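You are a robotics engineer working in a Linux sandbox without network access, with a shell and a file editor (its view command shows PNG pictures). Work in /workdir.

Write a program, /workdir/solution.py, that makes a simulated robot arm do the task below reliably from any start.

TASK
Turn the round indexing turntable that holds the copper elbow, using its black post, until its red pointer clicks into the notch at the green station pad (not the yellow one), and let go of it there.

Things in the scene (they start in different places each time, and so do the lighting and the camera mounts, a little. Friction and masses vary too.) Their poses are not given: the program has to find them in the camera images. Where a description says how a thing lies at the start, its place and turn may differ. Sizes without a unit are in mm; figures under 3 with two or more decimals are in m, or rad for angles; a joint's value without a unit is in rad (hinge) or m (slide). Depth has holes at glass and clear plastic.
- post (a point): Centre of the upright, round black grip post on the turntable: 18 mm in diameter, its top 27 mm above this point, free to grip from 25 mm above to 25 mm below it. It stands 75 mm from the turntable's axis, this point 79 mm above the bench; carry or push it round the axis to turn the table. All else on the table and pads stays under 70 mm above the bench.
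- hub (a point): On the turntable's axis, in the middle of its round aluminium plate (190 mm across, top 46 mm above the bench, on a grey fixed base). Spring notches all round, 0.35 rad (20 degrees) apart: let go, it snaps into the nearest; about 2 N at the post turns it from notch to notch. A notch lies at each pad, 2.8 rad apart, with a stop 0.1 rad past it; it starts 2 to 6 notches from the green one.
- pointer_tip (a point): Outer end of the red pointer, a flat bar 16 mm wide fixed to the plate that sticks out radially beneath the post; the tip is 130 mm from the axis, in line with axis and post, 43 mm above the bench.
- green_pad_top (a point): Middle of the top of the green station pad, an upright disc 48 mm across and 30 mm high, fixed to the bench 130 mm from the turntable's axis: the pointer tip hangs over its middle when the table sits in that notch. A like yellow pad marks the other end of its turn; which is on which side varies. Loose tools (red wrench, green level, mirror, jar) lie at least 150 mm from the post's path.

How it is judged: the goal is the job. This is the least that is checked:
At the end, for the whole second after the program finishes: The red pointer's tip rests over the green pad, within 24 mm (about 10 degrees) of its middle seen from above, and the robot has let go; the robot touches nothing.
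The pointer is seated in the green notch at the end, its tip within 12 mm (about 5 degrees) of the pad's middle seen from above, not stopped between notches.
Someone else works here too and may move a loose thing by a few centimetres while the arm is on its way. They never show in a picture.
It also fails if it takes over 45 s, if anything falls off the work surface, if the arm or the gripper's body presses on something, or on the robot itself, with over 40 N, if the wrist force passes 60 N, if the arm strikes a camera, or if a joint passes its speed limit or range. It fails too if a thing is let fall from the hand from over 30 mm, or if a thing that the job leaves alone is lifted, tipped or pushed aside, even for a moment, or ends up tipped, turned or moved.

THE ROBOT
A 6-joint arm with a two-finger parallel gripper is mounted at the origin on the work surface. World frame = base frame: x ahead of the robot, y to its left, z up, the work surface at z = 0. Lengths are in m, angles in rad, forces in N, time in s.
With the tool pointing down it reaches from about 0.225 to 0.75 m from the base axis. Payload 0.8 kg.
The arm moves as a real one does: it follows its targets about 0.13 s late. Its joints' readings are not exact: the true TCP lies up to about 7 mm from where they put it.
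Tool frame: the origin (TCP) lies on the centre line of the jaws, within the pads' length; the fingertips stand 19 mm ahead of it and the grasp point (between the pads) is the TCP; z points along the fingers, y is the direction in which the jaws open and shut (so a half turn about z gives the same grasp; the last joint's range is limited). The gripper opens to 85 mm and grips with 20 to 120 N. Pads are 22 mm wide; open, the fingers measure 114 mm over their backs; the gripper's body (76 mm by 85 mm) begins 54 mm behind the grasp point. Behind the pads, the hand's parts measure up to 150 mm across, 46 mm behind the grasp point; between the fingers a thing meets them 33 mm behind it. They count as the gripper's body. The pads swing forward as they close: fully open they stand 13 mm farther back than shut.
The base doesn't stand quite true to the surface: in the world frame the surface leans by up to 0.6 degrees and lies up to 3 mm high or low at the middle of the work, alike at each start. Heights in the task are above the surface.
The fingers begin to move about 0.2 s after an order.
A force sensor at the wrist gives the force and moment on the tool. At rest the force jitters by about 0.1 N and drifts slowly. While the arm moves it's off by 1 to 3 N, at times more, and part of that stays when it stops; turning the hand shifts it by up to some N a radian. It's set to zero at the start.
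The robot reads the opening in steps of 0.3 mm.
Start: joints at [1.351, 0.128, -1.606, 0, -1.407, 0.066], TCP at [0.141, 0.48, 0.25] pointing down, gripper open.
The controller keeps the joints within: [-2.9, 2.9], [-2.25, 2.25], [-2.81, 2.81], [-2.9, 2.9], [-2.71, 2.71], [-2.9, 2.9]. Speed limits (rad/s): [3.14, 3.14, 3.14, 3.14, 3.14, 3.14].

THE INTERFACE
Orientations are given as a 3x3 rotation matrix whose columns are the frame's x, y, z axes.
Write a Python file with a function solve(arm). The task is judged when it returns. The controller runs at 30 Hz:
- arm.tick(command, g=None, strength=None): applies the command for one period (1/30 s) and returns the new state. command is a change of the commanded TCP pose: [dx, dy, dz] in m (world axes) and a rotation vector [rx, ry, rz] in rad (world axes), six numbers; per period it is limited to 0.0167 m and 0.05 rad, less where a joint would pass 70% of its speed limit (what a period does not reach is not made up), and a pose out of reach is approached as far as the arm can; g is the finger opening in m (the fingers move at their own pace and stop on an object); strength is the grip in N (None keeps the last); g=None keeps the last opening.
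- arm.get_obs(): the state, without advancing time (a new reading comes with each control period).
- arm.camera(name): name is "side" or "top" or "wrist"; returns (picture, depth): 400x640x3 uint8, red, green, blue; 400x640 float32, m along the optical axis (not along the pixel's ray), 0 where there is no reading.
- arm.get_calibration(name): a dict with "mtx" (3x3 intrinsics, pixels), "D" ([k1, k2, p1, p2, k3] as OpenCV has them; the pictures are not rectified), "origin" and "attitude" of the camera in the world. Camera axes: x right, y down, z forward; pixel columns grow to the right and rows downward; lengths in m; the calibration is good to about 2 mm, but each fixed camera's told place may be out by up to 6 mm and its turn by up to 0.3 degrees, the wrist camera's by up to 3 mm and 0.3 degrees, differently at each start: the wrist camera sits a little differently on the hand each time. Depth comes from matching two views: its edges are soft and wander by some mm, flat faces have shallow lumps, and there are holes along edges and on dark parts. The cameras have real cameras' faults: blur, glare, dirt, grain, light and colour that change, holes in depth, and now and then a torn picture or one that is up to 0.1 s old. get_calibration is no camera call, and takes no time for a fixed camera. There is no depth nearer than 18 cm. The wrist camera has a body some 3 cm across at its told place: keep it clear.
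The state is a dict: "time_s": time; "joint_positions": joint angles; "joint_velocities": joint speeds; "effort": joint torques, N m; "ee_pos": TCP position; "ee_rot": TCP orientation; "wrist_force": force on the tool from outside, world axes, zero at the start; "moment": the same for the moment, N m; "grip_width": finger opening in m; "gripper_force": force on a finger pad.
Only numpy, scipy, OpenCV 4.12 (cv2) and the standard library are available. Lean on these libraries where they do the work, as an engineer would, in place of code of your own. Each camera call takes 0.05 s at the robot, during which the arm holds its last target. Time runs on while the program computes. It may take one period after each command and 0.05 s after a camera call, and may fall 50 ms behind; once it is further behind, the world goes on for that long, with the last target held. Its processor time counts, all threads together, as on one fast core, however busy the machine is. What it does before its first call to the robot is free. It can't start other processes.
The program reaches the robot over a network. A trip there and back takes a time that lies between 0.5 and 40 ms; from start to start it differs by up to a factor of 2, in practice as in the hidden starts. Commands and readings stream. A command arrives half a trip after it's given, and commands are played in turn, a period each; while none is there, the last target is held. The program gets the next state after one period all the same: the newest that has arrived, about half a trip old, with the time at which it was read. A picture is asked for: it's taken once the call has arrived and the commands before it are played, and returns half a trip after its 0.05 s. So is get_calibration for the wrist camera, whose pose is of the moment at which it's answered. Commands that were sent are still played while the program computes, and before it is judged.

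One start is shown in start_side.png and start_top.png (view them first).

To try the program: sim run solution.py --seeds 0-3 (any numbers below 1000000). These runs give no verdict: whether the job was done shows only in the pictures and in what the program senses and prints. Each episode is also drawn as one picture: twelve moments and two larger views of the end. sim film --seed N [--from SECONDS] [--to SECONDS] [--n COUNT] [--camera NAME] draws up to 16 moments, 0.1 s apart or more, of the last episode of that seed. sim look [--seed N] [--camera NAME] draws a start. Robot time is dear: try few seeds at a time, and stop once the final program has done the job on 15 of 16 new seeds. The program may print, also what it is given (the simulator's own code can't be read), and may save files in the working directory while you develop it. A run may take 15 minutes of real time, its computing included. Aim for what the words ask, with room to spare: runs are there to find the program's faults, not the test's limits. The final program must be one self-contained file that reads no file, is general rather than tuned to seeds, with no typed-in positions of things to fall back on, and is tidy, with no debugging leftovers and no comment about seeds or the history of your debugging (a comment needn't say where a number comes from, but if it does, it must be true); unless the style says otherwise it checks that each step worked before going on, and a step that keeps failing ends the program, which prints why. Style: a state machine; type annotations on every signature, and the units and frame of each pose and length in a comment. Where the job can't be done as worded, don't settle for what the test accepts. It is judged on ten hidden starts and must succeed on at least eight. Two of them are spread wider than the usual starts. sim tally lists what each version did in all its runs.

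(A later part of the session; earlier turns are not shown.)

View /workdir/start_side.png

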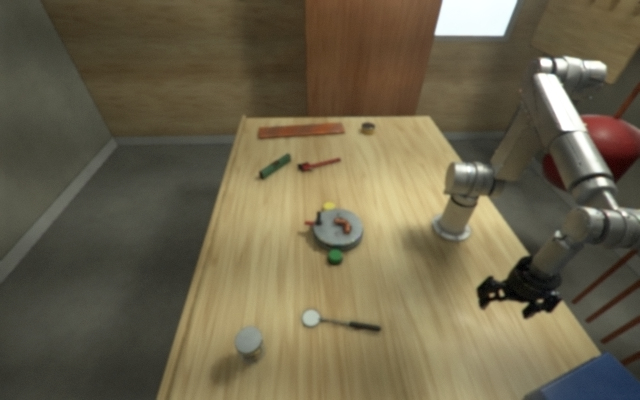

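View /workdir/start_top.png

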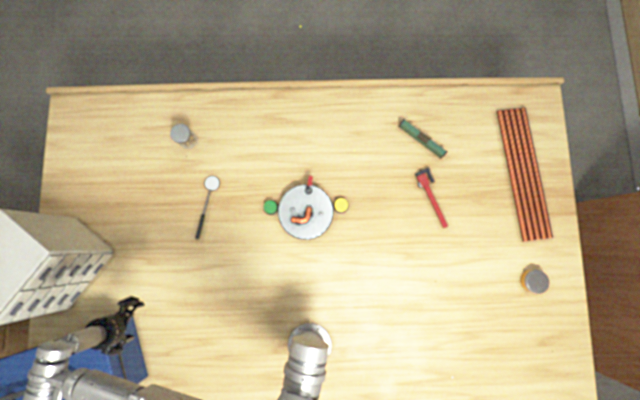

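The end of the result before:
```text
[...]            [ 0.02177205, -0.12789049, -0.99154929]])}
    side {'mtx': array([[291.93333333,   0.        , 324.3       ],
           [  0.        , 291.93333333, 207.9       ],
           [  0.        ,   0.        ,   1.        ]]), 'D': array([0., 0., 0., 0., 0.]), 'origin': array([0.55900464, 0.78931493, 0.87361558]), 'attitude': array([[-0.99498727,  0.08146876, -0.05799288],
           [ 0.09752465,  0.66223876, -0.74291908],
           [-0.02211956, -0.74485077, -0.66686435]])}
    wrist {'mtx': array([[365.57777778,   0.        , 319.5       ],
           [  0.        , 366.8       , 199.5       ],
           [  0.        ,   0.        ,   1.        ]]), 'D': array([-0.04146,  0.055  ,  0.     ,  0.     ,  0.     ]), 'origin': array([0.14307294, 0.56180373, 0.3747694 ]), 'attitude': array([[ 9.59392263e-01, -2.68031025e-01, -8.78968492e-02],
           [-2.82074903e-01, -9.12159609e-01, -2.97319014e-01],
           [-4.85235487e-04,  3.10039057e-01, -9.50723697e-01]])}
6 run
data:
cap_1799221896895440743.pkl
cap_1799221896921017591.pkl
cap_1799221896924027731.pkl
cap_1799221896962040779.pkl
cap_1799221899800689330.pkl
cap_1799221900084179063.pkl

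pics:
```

```bash
cd /workdir; cat > dev/view.py <<'E'
import numpy as np, pickle, glob, cv2
rows=[];full=[]
for f in sorted(glob.glob('data/cap_*.pkl')):
    d=pickle.load(open(f,'rb'))
    im,dep,c=d['top']
    full.append(im[:,:,::-1])
    g=np.mgrid[0.75:0.15:-0.002,0.35:-0.35:-0.002]
    P=np.stack([g[0],g[1],0*g[0]+.04],-1).reshape(-1,3)
    uv=cv2.projectPoints((P-c['origin'])@c['attitude'],np.zeros(3),np.zeros(3),c['mtx'],c['D'])[0].reshape(*g[0].shape,2).astype('f4')
    v,u=np.mgrid[:400,:640]
    r=cv2.undistortPoints(np.stack([u,v],-1).reshape(-1,1,2).astype('f4'),c['mtx'],c['D']).reshape(400,640,2)
    W=(np.dstack([r,np.ones((400,640))])*dep[...,None])@c['attitude'].T+c['origin']
    h=cv2.applyColorMap(np.clip((W[...,2]+.02)*2000,0,255).astype('u1'),cv2.COLORMAP_JET);h[dep==0]=0
    rows.append(np.vstack([cv2.remap(im[:,:,::-1].copy(),uv,None,cv2.INTER_CUBIC),cv2.remap(h,uv,None,0)]))
cv2.imwrite('pics/a.png',np.vstack([np.hstack(rows[:3]),np.hstack(rows[3:6])]))
cv2.imwrite('pics/b.png',np.vstack([np.hstack(full[:3]),np.hstack(full[3:6])]))
cv2.imwrite('pics/c.png',d['wrist'][0][:,:,::-1])
E
python3 dev/view.py
```

View /workdir/pics/a.png

View /workdir/pics/b.png

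View /workdir/pics/c.png

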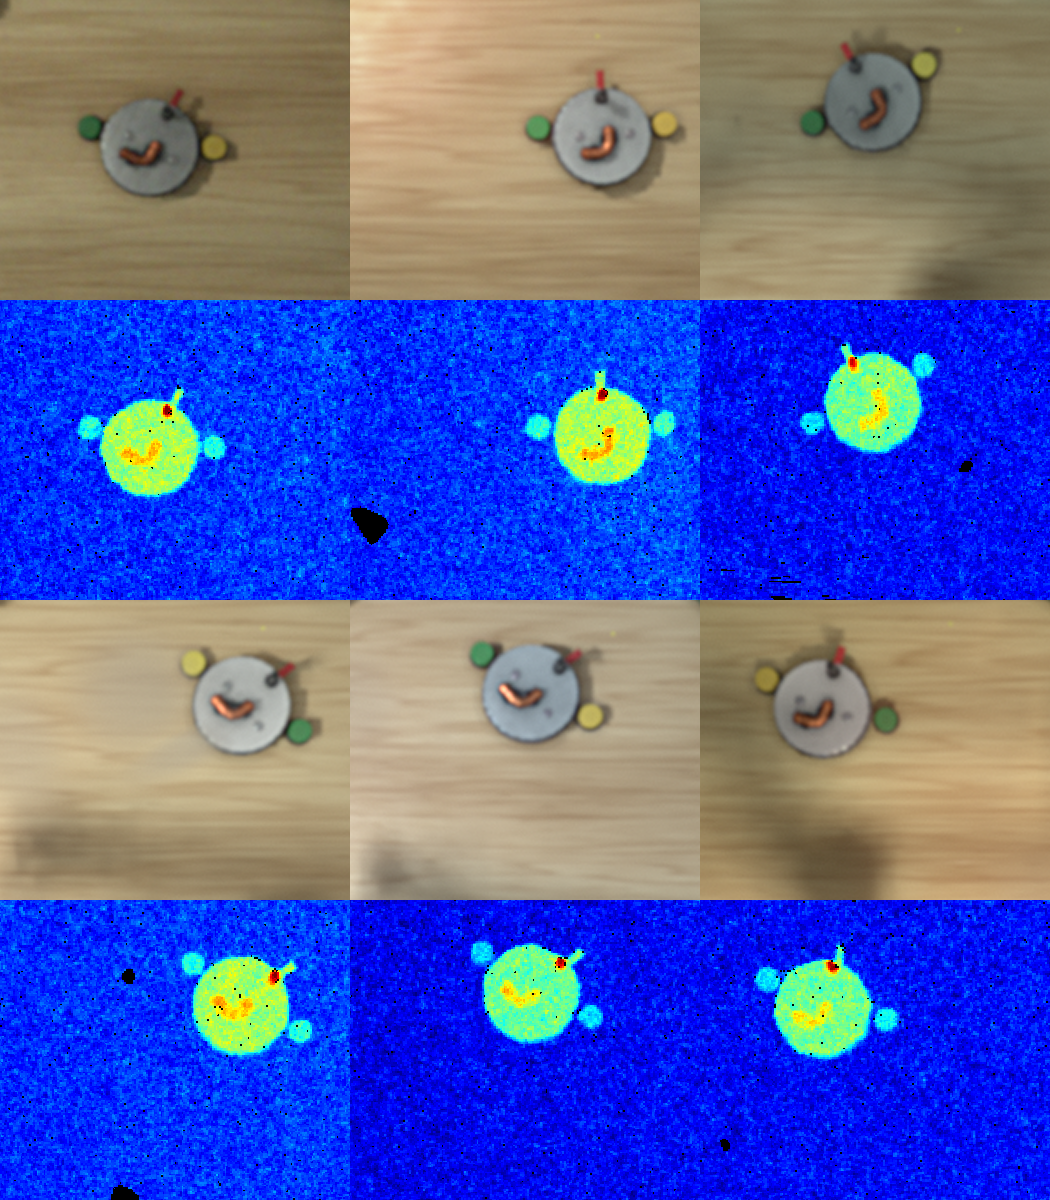

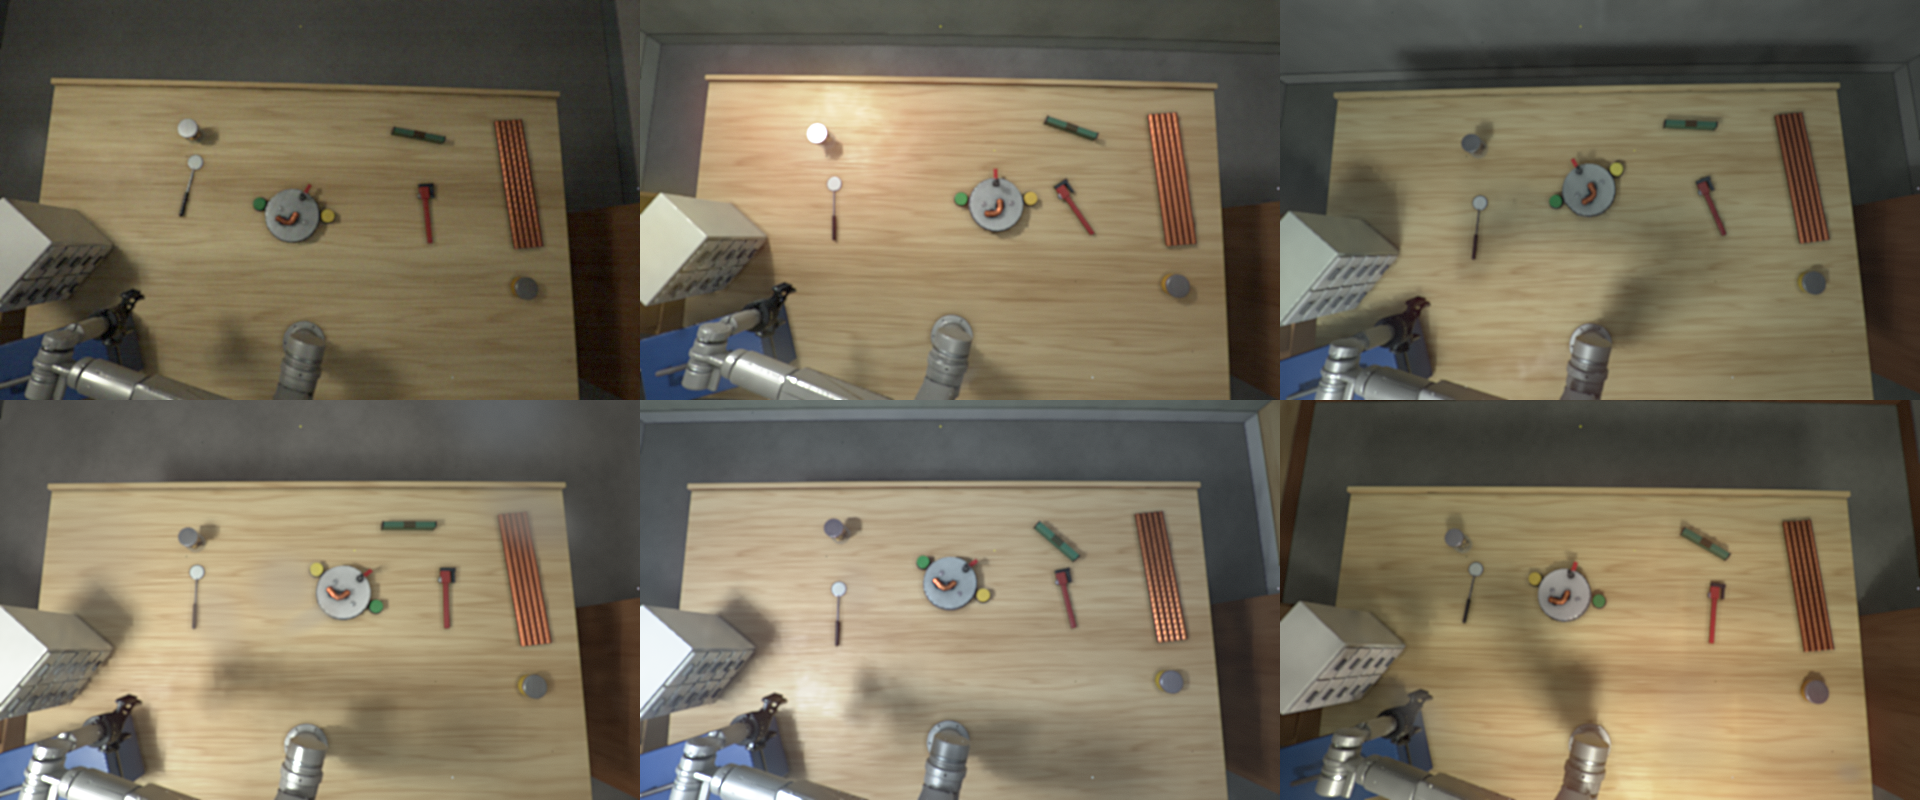

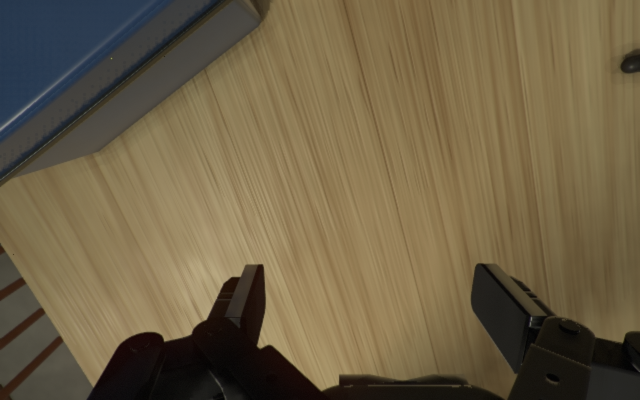

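```bash
cd /workdir; cat > solution.py <<'E'
"""Turn the indexing turntable by its post until the pointer sits in the green notch.

A fixed camera finds the turntable and the wrist camera measures it from above. The jaws
then close on the post, ease off a little and push it round the axis, the hand turning with
the table; the play keeps the arm from loading the bearing. A last look checks the result.

Units are m, rad, N and s. Positions are in the world (base) frame unless said otherwise.
A "height" is above the bench. A "bearing" or "yaw" is about world z, from world x.
"""
from __future__ import annotations

from dataclasses import dataclass, replace
from enum import Enum, auto
from typing import Any, Callable

import cv2
import numpy as np
from scipy.optimize import least_squares
from scipy.spatial.transform import Rotation

# The turntable: radii in m from its axis, heights in m above the bench.
PLATE_RADIUS = 0.095
PLATE_HEIGHT = 0.046
POST_ORBIT = 0.075
POST_DIAMETER = 0.018       # m
TIP_ORBIT = 0.130           # pointer tip and pad centres alike
POINTER_HEIGHT = 0.043
POINTER_WIDTH = 0.016       # m
PAD_HEIGHT = 0.030
PAD_RADIUS = 0.024          # m, from the pad's own centre
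NOTCH = 0.35                # rad between notches
PAD_SPAN = 2.8              # rad between the pads

# The hand: TCP heights in m above the bench, jaw openings in m.
VIEW_HEIGHT = 0.27
HOVER_HEIGHT = 0.16
GRIP_HEIGHT = 0.099         # fingertips 10 mm above all else on the table
OPEN_WIDTH = 0.055
PUSH_WIDTH = 0.021
FULL_WIDTH = 0.085
GRIP_FORCE = 20.0           # N
WRIST_RANGE = 2.6           # rad either way allowed to the last joint

# Motion and checks.
PERIOD = 1 / 30             # s
TRAVEL_SPEED = 0.30         # m/s, peak
NEAR_SPEED = 0.07           # m/s, peak, with the post between the fingers
YAW_SPEED = 1.1             # rad/s, peak
TURN_SPEED = 0.6            # rad/s, peak, of the table
FORCE_LIMIT = 15.0          # N of change at the wrist that stops a move
ARRIVED = 0.003             # m between the TCP and its target
SEATED = 0.008              # m between pointer tip and pad centre, seen from above
MAX_FAILURES = 3            # of any one step
DEADLINE = 41.0             # s; no new turn is begun that could not end by then
ATTEMPT_TIME = 14.0         # s from approach to the end of the check

CELL = 0.002                # m, side of a cell in the plan views


class StepFailed(Exception):
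    """A step's check did not pass; the message says why."""


def wrap(angle: float) -> float:
    """The angle (rad) brought into [-pi, pi)."""
    return (angle + np.pi) % (2 * np.pi) - np.pi


def heading(bearing: float) -> np.ndarray:
    """Unit world xy vector along a bearing (rad)."""
    return np.array([np.cos(bearing), np.sin(bearing)])


def bearing_of(xy: np.ndarray) -> float:
    """Bearing (rad) of a world xy vector."""
    return float(np.arctan2(xy[1], xy[0]))


# ---------------------------------------------------------------------------- perception

@dataclass(frozen=True)
class Turntable:
    """What is known of the turntable."""
    hub: np.ndarray     # m, world xy of the axis
    bench_z: float      # m, world z of the bench under the axis
    pointer: float      # rad, bearing of pointer and post from the axis
    green: float        # rad, bearing of the green pad from the axis

    @property
    def turn(self) -> float:
        """Signed angle (rad) from the pointer to the green notch."""
        return wrap(self.green - self.pointer)

    def point(self, radius: float, bearing: float, height: float) -> np.ndarray:
        """World xyz (m) at a radius (m) and bearing (rad) from the axis and a height (m)."""
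        return np.append(self.hub + radius * heading(bearing), self.bench_z + height)


class View:
    """One camera frame, resampled on demand as plan views at a chosen height."""

    def __init__(self, picture: np.ndarray, depth: np.ndarray, calibration: dict) -> None:
        self.calibration = calibration
        rows, columns = np.indices(depth.shape, dtype=np.float32)
        pixels = np.dstack([columns, rows]).reshape(-1, 1, 2)
        rays = cv2.undistortPoints(pixels, calibration["mtx"], calibration["D"])
        rays = np.dstack([rays.reshape(*depth.shape, 2), np.ones(depth.shape)])
        # m, world xyz of each pixel
        points = (rays * depth[..., None]) @ calibration["attitude"].T + calibration["origin"]
        self.bench = self._fit_bench(points[depth > 0][::37])
        # m above the bench for each pixel, NaN where there is no depth
        heights = points[..., 2] - self.bench_z(points[..., :2])
        self.heights = np.where(depth > 0, heights, np.nan).astype(np.float32)
        # Log of red over green, which shade and exposure leave nearly unchanged.
        logs = np.log(picture.astype(np.float32) + 10.0)
        self.redness = logs[..., 0] - logs[..., 1]

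    @staticmethod
    def _fit_bench(points: np.ndarray) -> np.ndarray:
        """Plane (a, b, c), z = a x + b y + c, through the world points (m) near z = 0."""
        points = points[np.abs(points[:, 2]) < 0.025]
        if len(points) < 300:
            raise StepFailed("too little of the bench is in view")
        design = np.column_stack([points[:, :2], np.ones(len(points))])
        return least_squares(lambda plane: design @ plane - points[:, 2], np.zeros(3),
                             loss="soft_l1", f_scale=0.002).x

    def bench_z(self, xy: np.ndarray) -> np.ndarray:
        """World z (m) of the bench at world xy (m)."""
        return xy @ self.bench[:2] + self.bench[2]

    def sample(self, image: np.ndarray, grid: np.ndarray, height: float) -> np.ndarray:
        """The image's values at a grid of world xy (m) and a height (m); NaN outside it."""
        points = np.dstack([grid, self.bench_z(grid) + height])
        local = (points - self.calibration["origin"]) @ self.calibration["attitude"]
        pixels, _ = cv2.projectPoints(local.reshape(-1, 3), np.zeros(3), np.zeros(3),
                                      self.calibration["mtx"], self.calibration["D"])
        return cv2.remap(image, pixels.reshape(grid.shape).astype(np.float32), None,
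                         cv2.INTER_LINEAR, borderValue=np.nan)


def plan_grid(centre: np.ndarray, half_side: float, cell: float = CELL) -> np.ndarray:
    """Square grid of world xy (m) about a centre (m); half_side and cell in m."""
    steps = np.arange(-half_side, half_side + cell / 2, cell)
    return centre + np.dstack(np.meshgrid(steps, steps, indexing="ij"))


def find_plate(view: View, centre: np.ndarray, half_side: float) -> np.ndarray:
    """World xy (m) of the plate-sized raised disc within half_side (m) of centre (m)."""
    cell = 0.006
    grid = plan_grid(centre, half_side, cell)
    heights = view.sample(view.heights, grid, PLATE_HEIGHT)
    raised = (np.abs(heights - PLATE_HEIGHT) < 0.018).astype(np.float32)
    radii = np.linalg.norm(plan_grid(np.zeros(2), 20 * cell, cell), axis=2)
    disc = radii < PLATE_RADIUS
    ring = ~disc & (radii < 20 * cell)
    score = cv2.filter2D(raised, -1, disc / disc.sum() - ring / ring.sum(),
                         borderType=cv2.BORDER_CONSTANT)
    if score.max() < 0.45:
        raise StepFailed("no turntable plate is in view")
    return grid[np.unravel_index(score.argmax(), score.shape)]


def fit_rim(view: View, hub: np.ndarray) -> np.ndarray:
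    """World xy (m) of the centre of the plate's rim, from a rough hub (world xy, m)."""
    directions = heading(np.linspace(0, 2 * np.pi, 180, endpoint=False)).T
    radii = np.arange(PLATE_RADIUS - 0.018, PLATE_RADIUS + 0.018, 0.0005)
    spokes = hub + directions[:, None] * radii[:, None]
    heights = view.sample(view.heights, spokes, PLATE_HEIGHT)
    on_plate = np.abs(heights - PLATE_HEIGHT) < 0.010
    crosses_rim = on_plate[:, :8].all(axis=1) & (heights[:, -4:] < PLATE_HEIGHT - 0.010).all(axis=1)
    if crosses_rim.sum() < 50:
        raise StepFailed("too little of the plate's rim is in view")
    outermost = len(radii) - 1 - on_plate[:, ::-1].argmax(axis=1)
    rim = spokes[np.arange(len(spokes)), outermost][crosses_rim]
    circle = least_squares(lambda c: np.linalg.norm(rim - c[:2], axis=1) - c[2],
                           [*hub, PLATE_RADIUS], loss="cauchy", f_scale=0.0015).x
    if abs(circle[2] - PLATE_RADIUS) > 0.008:
        raise StepFailed(f"the disc found is {2000 * circle[2]:.0f} mm across")
    return circle[:2]


def find_patch(view: View, hub: np.ndarray, name: str, sign: float, height: float,
               band: tuple[float, float], area: float) -> np.ndarray:
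    """World xy (m) of the middle of a red (sign 1) or green (sign -1) patch.

    The patch lies at a height (m), within a band of radii (m) round the hub (world xy, m),
    and should cover about the given area (m^2).
    """
    grid = plan_grid(hub, band[1])
    radii = np.linalg.norm(grid - hub, axis=2)
    in_band = (radii > band[0]) & (radii < band[1])
    colour = sign * view.sample(view.redness, grid, height)
    colour = np.nan_to_num(colour - np.nanmedian(colour[in_band])) * in_band
    peak = cv2.blur(colour, (3, 3)).max()
    if peak < 0.2:
        raise StepFailed(f"the {name} is not in view")
    _, labels, stats, _ = cv2.connectedComponentsWithStats((colour > 0.55 * peak).astype(np.uint8))
    patch = labels == 1 + stats[1:, cv2.CC_STAT_AREA].argmax()
    if not 0.4 < patch.sum() * CELL ** 2 / area < 1.8:
        raise StepFailed(f"the patch taken for the {name} has the wrong size")
    return grid[patch].mean(axis=0)


def find_pointer(view: View, hub: np.ndarray) -> float:
    """Bearing (rad) of the red pointer from the hub (world xy, m)."""
    band = (PLATE_RADIUS + 0.007, TIP_ORBIT + 0.010)
    middle = find_patch(view, hub, "red pointer", 1.0, POINTER_HEIGHT, band,
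                        POINTER_WIDTH * (TIP_ORBIT - band[0]))
    return bearing_of(middle - hub)


def find_turntable(view: View, centre: np.ndarray, half_side: float) -> Turntable:
    """Measure the turntable, looked for within half_side (m) of centre (world xy, m)."""
    hub = fit_rim(view, find_plate(view, centre, half_side))
    pad = find_patch(view, hub, "green pad", -1.0, PAD_HEIGHT,
                     (PLATE_RADIUS + 0.005, TIP_ORBIT + PAD_RADIUS + 0.010),
                     np.pi * PAD_RADIUS ** 2)
    if abs(np.linalg.norm(pad - hub) - TIP_ORBIT) > 0.010:
        raise StepFailed("the green patch is not at the pads' distance from the axis")
    table = Turntable(hub, float(view.bench_z(hub)), find_pointer(view, hub), bearing_of(pad - hub))
    notches = table.turn / NOTCH
    if abs(notches - round(notches)) > 0.3:
        raise StepFailed(f"the pointer reads {notches:.2f} notches from the pad")
    return table


# -------------------------------------------------------------------------------- motion

# Takes progress from 0 to 1; gives the TCP's world xyz (m) and the yaw (rad) of tool x.
Path = Callable[[float], tuple[np.ndarray, float]]


class Hand:
    """Moves the downward-pointing hand and keeps track of its commanded pose."""

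    def __init__(self, arm: Any) -> None:
        self.arm = arm
        self.state = arm.get_obs()
        self.position = np.array(self.state["ee_pos"])      # m, commanded TCP, world
        self.yaw = bearing_of(self.state["ee_rot"][:, 0])   # rad, commanded, not wrapped

    def hold(self, seconds: float) -> None:
        """Keep the commanded pose for a time (s)."""
        for _ in range(round(seconds / PERIOD)):
            self.state = self.arm.tick(np.zeros(6))

    def look(self, camera: str) -> View:
        """Take a picture with the named camera."""
        picture, depth = self.arm.camera(camera)
        return View(picture, depth, self.arm.get_calibration(camera))

    def order_jaws(self, width: float) -> None:
        """Send the jaws towards an opening (m) without waiting for them."""
        self.state = self.arm.tick(np.zeros(6), g=width, strength=GRIP_FORCE)

    def set_jaws(self, width: float) -> float:
        """Send the jaws towards an opening (m); returns the opening (m) where they stop."""
        self.order_jaws(width)
        self.hold(0.35)
        for _ in range(20):
            before = self.state["grip_width"]
            self.hold(0.1)
            if abs(self.state["grip_width"] - before) < 0.0005:
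                break
        return float(self.state["grip_width"])

    def follow(self, path: Path, seconds: float, guarded: bool = True) -> None:
        """Run along a path in a time (s), easing in and out; if guarded, stop at a push."""
        rest_force = np.array(self.state["wrist_force"])    # N, world
        ticks = int(np.ceil(max(seconds, 0.3) / PERIOD))
        for tick in range(1, ticks + 1):
            position, yaw = path((1 - np.cos(np.pi * tick / ticks)) / 2)
            self.state = self.arm.tick([*(position - self.position), 0.0, 0.0, yaw - self.yaw])
            self.position, self.yaw = position, yaw
            force = np.linalg.norm(self.state["wrist_force"] - rest_force)
            if guarded and force > FORCE_LIMIT:
                raise StepFailed(f"the hand met a force of {force:.0f} N")

    def move(self, goal: np.ndarray, yaw: float, speed: float, guarded: bool = True) -> None:
        """Go straight to a world xyz (m) and yaw (rad) at a peak speed (m/s)."""
        start, start_yaw = self.position, self.yaw
        seconds = np.pi / 2 * max(np.linalg.norm(goal - start) / speed,
                                  abs(yaw - start_yaw) / YAW_SPEED)
        self.follow(lambda s: (start + s * (goal - start), start_yaw + s * (yaw - start_yaw)),
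                    seconds, guarded)

    def settle(self) -> None:
        """Wait for the arm to stop, and check that it stands at the commanded pose."""
        self.hold(0.35)
        for _ in range(20):
            position = np.array(self.state["ee_pos"])       # m, world
            yaw_error = wrap(bearing_of(self.state["ee_rot"][:, 0]) - self.yaw)
            miss = np.linalg.norm(position - self.position)
            still = np.abs(self.state["joint_velocities"]).max() < 0.02
            if still and miss < ARRIVED and abs(yaw_error) < 0.03:
                return
            self.hold(PERIOD)
        # The controller drops what it cannot reach, so count from the real pose again.
        self.position, self.yaw = position, self.yaw + yaw_error
        raise StepFailed(f"the arm stopped {1000 * miss:.0f} mm and {yaw_error:.2f} rad off its target")


def radial_yaw(table: Turntable, bearing: float, turn: float) -> float:
    """Yaw (rad) that lays tool x along a bearing (rad), so that the jaws shut tangentially.

    Of the yaws half a turn apart, it is the one that keeps the last joint nearest the
    middle of its range while the hand turns on by the given angle (rad).
    """
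    offset = bearing + turn / 2 - bearing_of(table.hub)
    return bearing - np.pi * round(offset / np.pi)


# ------------------------------------------------------------------------- state machine

class State(Enum):
    SURVEY = auto()
    MEASURE = auto()
    APPROACH = auto()
    ENGAGE = auto()
    TURN = auto()
    RELEASE = auto()
    VERIFY = auto()
    DONE = auto()


class Job:
    """Each step does its work, checks it, and returns the next state or raises StepFailed."""

    def __init__(self, arm: Any) -> None:
        self.hand = Hand(arm)
        self.table: Turntable | None = None
        self.view_yaw = 0.0     # rad, yaw of the hand when looking down at the table
        self.failures = dict.fromkeys(State, 0)

    def run(self) -> None:
        """Step until the job is done or one step has failed too often."""
        # state: (its step, the state to go to if it fails)
        steps = {
            State.SURVEY: (self.survey, State.SURVEY),
            State.MEASURE: (self.measure, State.MEASURE),
            State.APPROACH: (self.approach, State.RELEASE),
            State.ENGAGE: (self.engage, State.RELEASE),
            State.TURN: (self.turn, State.RELEASE),
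            State.RELEASE: (self.release, State.RELEASE),
            State.VERIFY: (self.verify, State.VERIFY),
        }
        state = State.SURVEY
        while state is not State.DONE:
            if state is State.APPROACH and self.hand.state["time_s"] + ATTEMPT_TIME > DEADLINE:
                print("Giving up: there is no time left for another turn.")
                return
            step, recovery = steps[state]
            try:
                state = step()
            except StepFailed as failure:
                print(f"{state.name} failed: {failure}.")
                self.failures[state] += 1
                if self.failures[state] >= MAX_FAILURES:
                    print(f"Giving up: {state.name} keeps failing.")
                    if state in (State.ENGAGE, State.TURN):
                        self.hand.set_jaws(OPEN_WIDTH)
                    return
                state = recovery

    def look_down(self, retries: int) -> View:
        """Take a wrist picture from above the table, from a new place at each retry."""
        # m, along the bearing of tool x and above the bench
        shift, height = 0.015 * retries, VIEW_HEIGHT + 0.03 * retries
        self.hand.order_jaws(FULL_WIDTH)
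        self.hand.move(self.table.point(-shift, self.view_yaw, height), self.view_yaw, TRAVEL_SPEED)
        self.hand.settle()
        return self.hand.look("wrist")

    def survey(self) -> State:
        """Find the turntable with a fixed camera, anywhere within the arm's reach."""
        camera = ("top", "side")[self.failures[State.SURVEY] % 2]
        self.table = find_turntable(self.hand.look(camera), np.zeros(2), 0.85)
        # Facing the middle of the pointer's range, the wide side of the picture spans the pads.
        middle = self.table.green - np.sign(self.table.turn) * PAD_SPAN / 2
        self.view_yaw = radial_yaw(self.table, middle, 0.0)
        return State.MEASURE

    def measure(self) -> State:
        """Measure it again with the wrist camera, which shares the arm's position error."""
        view = self.look_down(self.failures[State.MEASURE])
        table = find_turntable(view, self.table.hub, 0.16)
        if abs(wrap(table.green - self.table.green)) > NOTCH / 2:
            raise StepFailed("the cameras disagree on where the green pad is")
        self.table = table
        print(f"The pointer is {table.turn / NOTCH:+.2f} notches from the green pad.")
        return State.APPROACH

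    def approach(self) -> State:
        """Bring the open jaws over the post."""
        table = self.table
        self.hand.order_jaws(OPEN_WIDTH)
        self.hand.move(table.point(POST_ORBIT, table.pointer, HOVER_HEIGHT),
                       radial_yaw(table, table.pointer, table.turn), TRAVEL_SPEED)
        self.hand.settle()
        return State.ENGAGE

    def engage(self) -> State:
        """Lower the jaws round the post, feel that it is there, and ease off."""
        table = self.table
        self.hand.move(table.point(POST_ORBIT, table.pointer, GRIP_HEIGHT), self.hand.yaw, NEAR_SPEED)
        self.hand.settle()
        width = self.hand.set_jaws(POST_DIAMETER / 2)
        if abs(width - POST_DIAMETER) > 0.004:
            raise StepFailed(f"the jaws stopped at {1000 * width:.0f} mm, not on the post")
        self.hand.set_jaws(PUSH_WIDTH)
        return State.TURN

    def turn(self) -> State:
        """Push the post round the axis to the green notch."""
        table, yaw = self.table, self.hand.yaw

        def arc(progress: float) -> tuple[np.ndarray, float]:
            angle = progress * table.turn
            return table.point(POST_ORBIT, table.pointer + angle, GRIP_HEIGHT), yaw + angle

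        self.hand.follow(arc, np.pi / 2 * abs(table.turn) / TURN_SPEED)
        self.hand.settle()
        return State.RELEASE

    def release(self) -> State:
        """Open the jaws, so that the table snaps into its notch, and lift clear."""
        width = self.hand.set_jaws(OPEN_WIDTH)
        if width < OPEN_WIDTH - 0.010:
            raise StepFailed(f"the jaws opened to only {1000 * width:.0f} mm")
        clear = np.append(self.hand.position[:2], self.table.bench_z + HOVER_HEIGHT)   # m, world
        self.hand.move(clear, self.hand.yaw, 2 * NEAR_SPEED, guarded=False)
        return State.VERIFY

    def verify(self) -> State:
        """See where the pointer rests; turn again if it is in another notch."""
        view = self.look_down(self.failures[State.VERIFY])
        hub = fit_rim(view, self.table.hub)
        self.table = replace(self.table, hub=hub, pointer=find_pointer(view, hub))
        miss = TIP_ORBIT * abs(self.table.turn)     # m along the tip's circle
        if miss > SEATED:
            print(f"The pointer rests {1000 * miss:.0f} mm from the green pad's middle.")
            return State.APPROACH
        print(f"Done: the pointer rests {1000 * miss:.1f} mm from the green pad's middle.")
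        return State.DONE


def solve(arm: Any) -> None:
    """Turn the table to the green station and let go."""
    Job(arm).run()
E
sed -i '/^from scipy.spatial.transform/d;/^WRIST_RANGE/d' solution.py
cat > dev/off.py <<'E'
import sys; sys.path.insert(0,'.')
import pickle,glob,time,numpy as np, solution as S
for f in sorted(glob.glob('data/cap_*.pkl')):
    d=pickle.load(open(f,'rb'))
    for n in ('top','side'):
        t=time.process_time()
        try:
            T=S.find_turntable(S.View(*d[n]),np.zeros(2),.85); print(n,T.hub.round(4),round(T.bench_z,4),round(T.green,3),round(T.turn/.35,2),round(time.process_time()-t,2))
        except S.StepFailed as e: print(n,e)
E
python3 dev/off.py
```

```text
top [0.454 0.051] 0.0022 1.23 4.93 0.13
side [0.4583 0.0599] -0.0046 1.248 5.15 0.11
top [ 0.4778 -0.1528] 0.0047 1.43 3.99 0.09
side [ 0.4808 -0.1446] 0.0032 1.454 4.16 0.09
top [0.546  0.0048] -0.003 1.874 4.01 0.09
side [0.554  0.0018] -0.0029 1.859 4.12 0.08
top [ 0.5396 -0.1309] 0.0032 -1.971 -3.03 0.07
side [ 0.5362 -0.1244] -0.0028 -1.97 -2.92 0.08
top [ 0.5651 -0.0108] -0.0047 0.882 5.01 0.11
side [ 5.668e-01 -4.000e-04] -0.0007 0.917 5.2 0.08
top [0.5334 0.1056] -0.0035 -1.727 -4.05 0.08
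side [0.5356 0.1078] -0.0042 -1.726 -3.91 0.08
```

```bash
cd /workdir; cat > dev/tail.py <<'E'

import pickle, time
class Spy:
    def __init__(s,a): s.a=a; s.log=[]; s.pics=[]; s.tag=''
    def tick(s,*a,**k):
        o=s.a.tick(*a,**k); s.log.append((s.tag,o)); return o
    def get_obs(s): return s.a.get_obs()
    def camera(s,n):
        r=s.a.camera(n); s.pics.append([s.tag,n,*r]); return r
    def get_calibration(s,n):
        c=s.a.get_calibration(n); s.pics[-1].append(c); return c
def solve(arm):
    spy=Spy(arm); job=Job(spy)
    def w(n):
        f=getattr(job,n)
        def g():
            spy.tag=n; i=len(spy.log); r=f(); o=job.hand.state
            L=[x for _,x in spy.log[i:]] or [o]
            F=np.array([x['wrist_force'] for x in L])
            print(n,'t %.1f'%o['time_s'],'err',((o['ee_pos']-job.hand.position)*1e3).round(1),'dF %.1f'%np.linalg.norm(F-F[0],axis=1).max(),'w %.4f'%o['grip_width'],'minw %.4f'%min(x['grip_width'] for x in L),'q6 %.2f'%o['joint_positions'][5],job.table.hub.round(4),round(job.table.bench_z,4),round(job.table.green,3))
            if n in('engage','turn'): spy.camera('wrist'); spy.get_calibration('wrist')
            return r
        setattr(job,n,g)
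    for n in 'survey measure approach engage turn release verify'.split(): w(n)
    job.run()
    pickle.dump((spy.log,spy.pics),open(f'data/run_{time.time_ns()}.pkl','wb'))
E
cat solution.py dev/tail.py > dev/spy.py; sim run dev/spy.py --seeds 0-2; ls pics
```

```text
seed 0: ran (16.8 s, 0.23 s of it while the program computed)
  peaks (forces smoothed over 0.04 s; joint_speed as a share of its limit): {'wrist_N': 4.62, 'joint_speed': 0.3}
  printed:
    survey t 0.0 err [0. 0. 0.] dF 0.0 w 0.0853 minw 0.0853 q6 0.07 [ 0.5396 -0.1309] 0.0032 -1.971
    The pointer is -3.00 notches from the green pad.
    measure t 4.4 err [-0.1  0.3  0.3] dF 4.1 w 0.0850 minw 0.0850 q6 0.39 [ 0.5413 -0.1282] 0.0049 -1.954
    approach t 5.6 err [-0.1 -0.1  0.4] dF 4.2 w 0.0550 minw 0.0550 q6 0.65 [ 0.5413 -0.1282] 0.0049 -1.954
    engage t 8.4 err [0.1 0.3 0. ] dF 5.6 w 0.0210 minw 0.0173 q6 0.65 [ 0.5413 -0.1282] 0.0049 -1.954
    turn t 11.6 err [-0.  -0.3  0.2] dF 4.8 w 0.0210 minw 0.0210 q6 1.65 [ 0.5413 -0.1282] 0.0049 -1.954
    release t 13.0 err [ 0.4 -0.1 -6. ] dF 1.5 w 0.0550 minw 0.0210 q6 1.65 [ 0.5413 -0.1282] 0.0049 -1.954
    Done: the pointer rests 0.2 mm from the green pad's middle.
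    verify t 15.3 err [-0.  -0.   0.1] dF 3.0 w 0.0850 minw 0.0550 q6 0.40 [ 0.5413 -0.1283] 0.0049 -1.954
seed 1: ran (17.37 s, 0.23 s of it while the program computed)
  peaks (forces smoothed over 0.04 s; joint_speed as a share of its limit): {'wrist_N': 5.04, 'joint_speed': 0.3}
  printed:
    survey t 0.0 err [0. 0. 0.] dF 0.0 w 0.0853 minw 0.0853 q6 0.07 [0.546  0.0048] -0.003 1.874
    The pointer is +3.99 notches from the green pad.
    measure t 3.9 err [-0.1  0.4  0.3] dF 3.5 w 0.0850 minw 0.0850 q6 -0.40 [0.5558 0.0057] 0.0044 1.879
    approach t 5.1 err [-0.1 -0.5  0.3] dF 3.6 w 0.0550 minw 0.0550 q6 -0.37 [0.5558 0.0057] 0.0044 1.879
    engage t 7.9 err [0.1 0.1 0.1] dF 5.1 w 0.0210 minw 0.0173 q6 -0.37 [0.5558 0.0057] 0.0044 1.879
    turn t 12.0 err [0.  0.2 0.2] dF 6.6 w 0.0210 minw 0.0210 q6 -1.67 [0.5558 0.0057] 0.0044 1.879
    release t 13.5 err [ 0.5  0.1 -6.6] dF 1.7 w 0.0550 minw 0.0210 q6 -1.67 [0.5558 0.0057] 0.0044 1.879
    Done: the pointer rests 0.7 mm from the green pad's middle.
    verify t 15.9 err [-0.1 -0.   0.2] dF 2.5 w 0.0850 minw 0.0550 q6 -0.40 [0.5558 0.0057] 0.0044 1.879
seed 2: ran (17.63 s, 0.2 s of it while the program computed)
  peaks (forces smoothed over 0.04 s; joint_speed as a share of its limit): {'wrist_N': 4.9, 'joint_speed': 0.3}
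  printed:
    survey t 0.0 err [0. 0. 0.] dF 0.0 w 0.0853 minw 0.0853 q6 0.07 [0.454 0.051] 0.0022 1.23
    The pointer is +5.00 notches from the green pad.
    measure t 3.3 err [-0.2  0.3  0.3] dF 3.1 w 0.0850 minw 0.0850 q6 0.35 [0.4526 0.0566] 0.0011 1.246
    approach t 4.5 err [-0.1 -0.1  0.4] dF 3.3 w 0.0550 minw 0.0550 q6 0.61 [0.4526 0.0566] 0.0011 1.246
    engage t 7.4 err [-0.  -0.1  0.1] dF 5.9 w 0.0210 minw 0.0173 q6 0.61 [0.4526 0.0566] 0.0011 1.246
    turn t 12.4 err [ 0.1 -0.   0.2] dF 8.6 w 0.0210 minw 0.0210 q6 -0.92 [0.4526 0.0566] 0.0011 1.246
    release t 13.8 err [ 0.5  0.2 -6. ] dF 1.8 w 0.0550 minw 0.0210 q6 -0.92 [0.4526 0.0566] 0.0011 1.246
    Done: the pointer rests 0.9 mm from the green pad's middle.
    verify t 16.2 err [-0.   0.1  0.1] dF 2.9 w 0.0850 minw 0.0550 q6 0.37 [0.4527 0.0564] 0.0011 1.246
seed 0 drawn, picture: /workdir/pics/film_9_0.png
seed 1 drawn, picture: /workdir/pics/film_9_1.png
seed 2 drawn, picture: /workdir/pics/film_9_2.png
3 run
a.png
b.png
c.png
film_9_0.png
film_9_1.png
film_9_2.png
```

View /workdir/pics/film_9_2.png

```bash
cd /workdir; cat > dev/v2.py <<'E'
import pickle,glob,cv2,numpy as np,sys
rows=[]
for f in sorted(glob.glob('data/run_*.pkl'))[-int(sys.argv[1]):]:
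    log,pics=pickle.load(open(f,'rb'))
    rows.append(np.hstack([cv2.resize(p[2][:,:,::-1],(480,300)) for p in pics if p[1]=='wrist'][:4]))
    T=[o for t,o in log if t=='turn']
    F=np.array([o['ee_rot'].T@(o['wrist_force']-T[0]['wrist_force']) for o in T]); print(F[::8].round(1).T)
cv2.imwrite('pics/a.png',np.vstack(rows))
E
python3 dev/v2.py 3
```

View /workdir/pics/a.png

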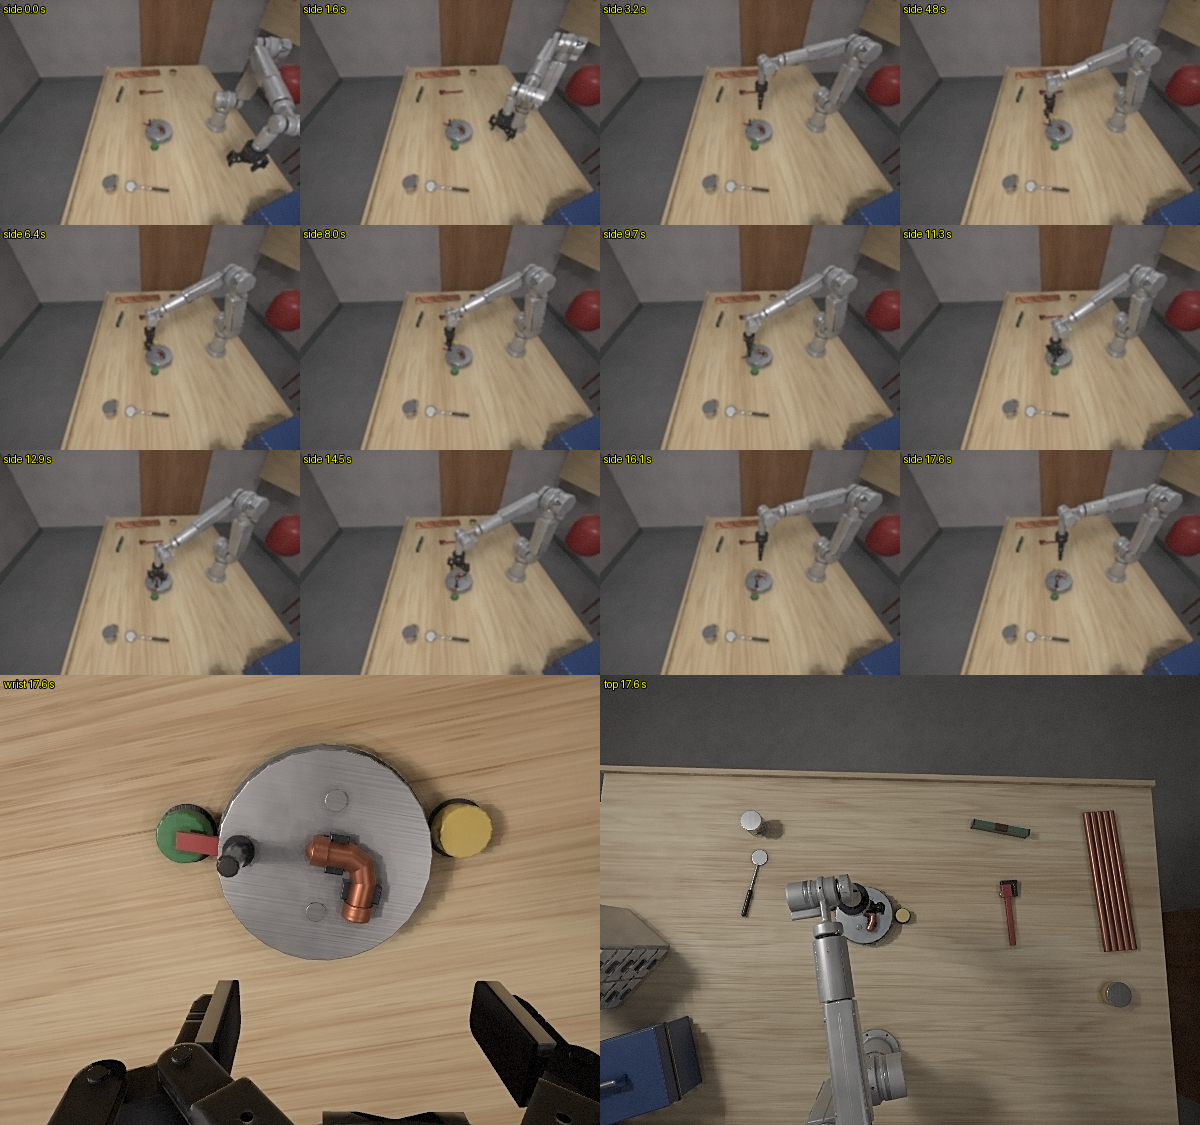

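```text
[[ 0.  -0.1  0.1 -0.1  0.8 -0.2 -0.7 -0.9  1.1  0.4  0.3  0.5]
 [ 0.  -0.6 -0.5 -3.  -1.4 -0.9  0.4 -4.5 -2.4  0.7  0.8  0.9]
 [ 0.   0.8  0.7  2.3 -0.3  1.5  1.3  1.3  0.4  0.   0.2  0.4]]
[[ 0.  -0.3  0.3 -0.5 -1.8 -0.1 -0.4  1.   0.3  1.3 -0.1 -0.5  0.5  0.2
   0.9]
 [ 0.   0.8  0.7  1.4 -2.6  1.   1.7  0.5  2.5  2.3  2.4  1.6  1.   1.1
   1.2]
 [ 0.  -1.3  0.3  1.  -0.8  1.1  0.5  0.6 -0.1  0.3  1.6  0.2 -0.4  0.1
   0.2]]
[[ 0.  -0.4 -0.5 -0.5  0.1 -0.2  0.1  0.1 -0.5 -1.5 -0.9 -0.3 -1.2  0.
   0.2  0.2  0.1  0.2  0.2]
 [ 0.   0.   0.8  2.2  1.   0.9  2.7  0.7  4.3  2.4  0.7  2.5 -8.4  2.2
   2.1  0.6  0.5  0.6  0.6]
 [ 0.   0.1  0.1  2.1  2.1  0.1 -0.2 -0.3 -0.6  0.1  0.4  0.4 -1.7  0.6
   1.3  0.9 -0.3  0.3  0.3]]
```

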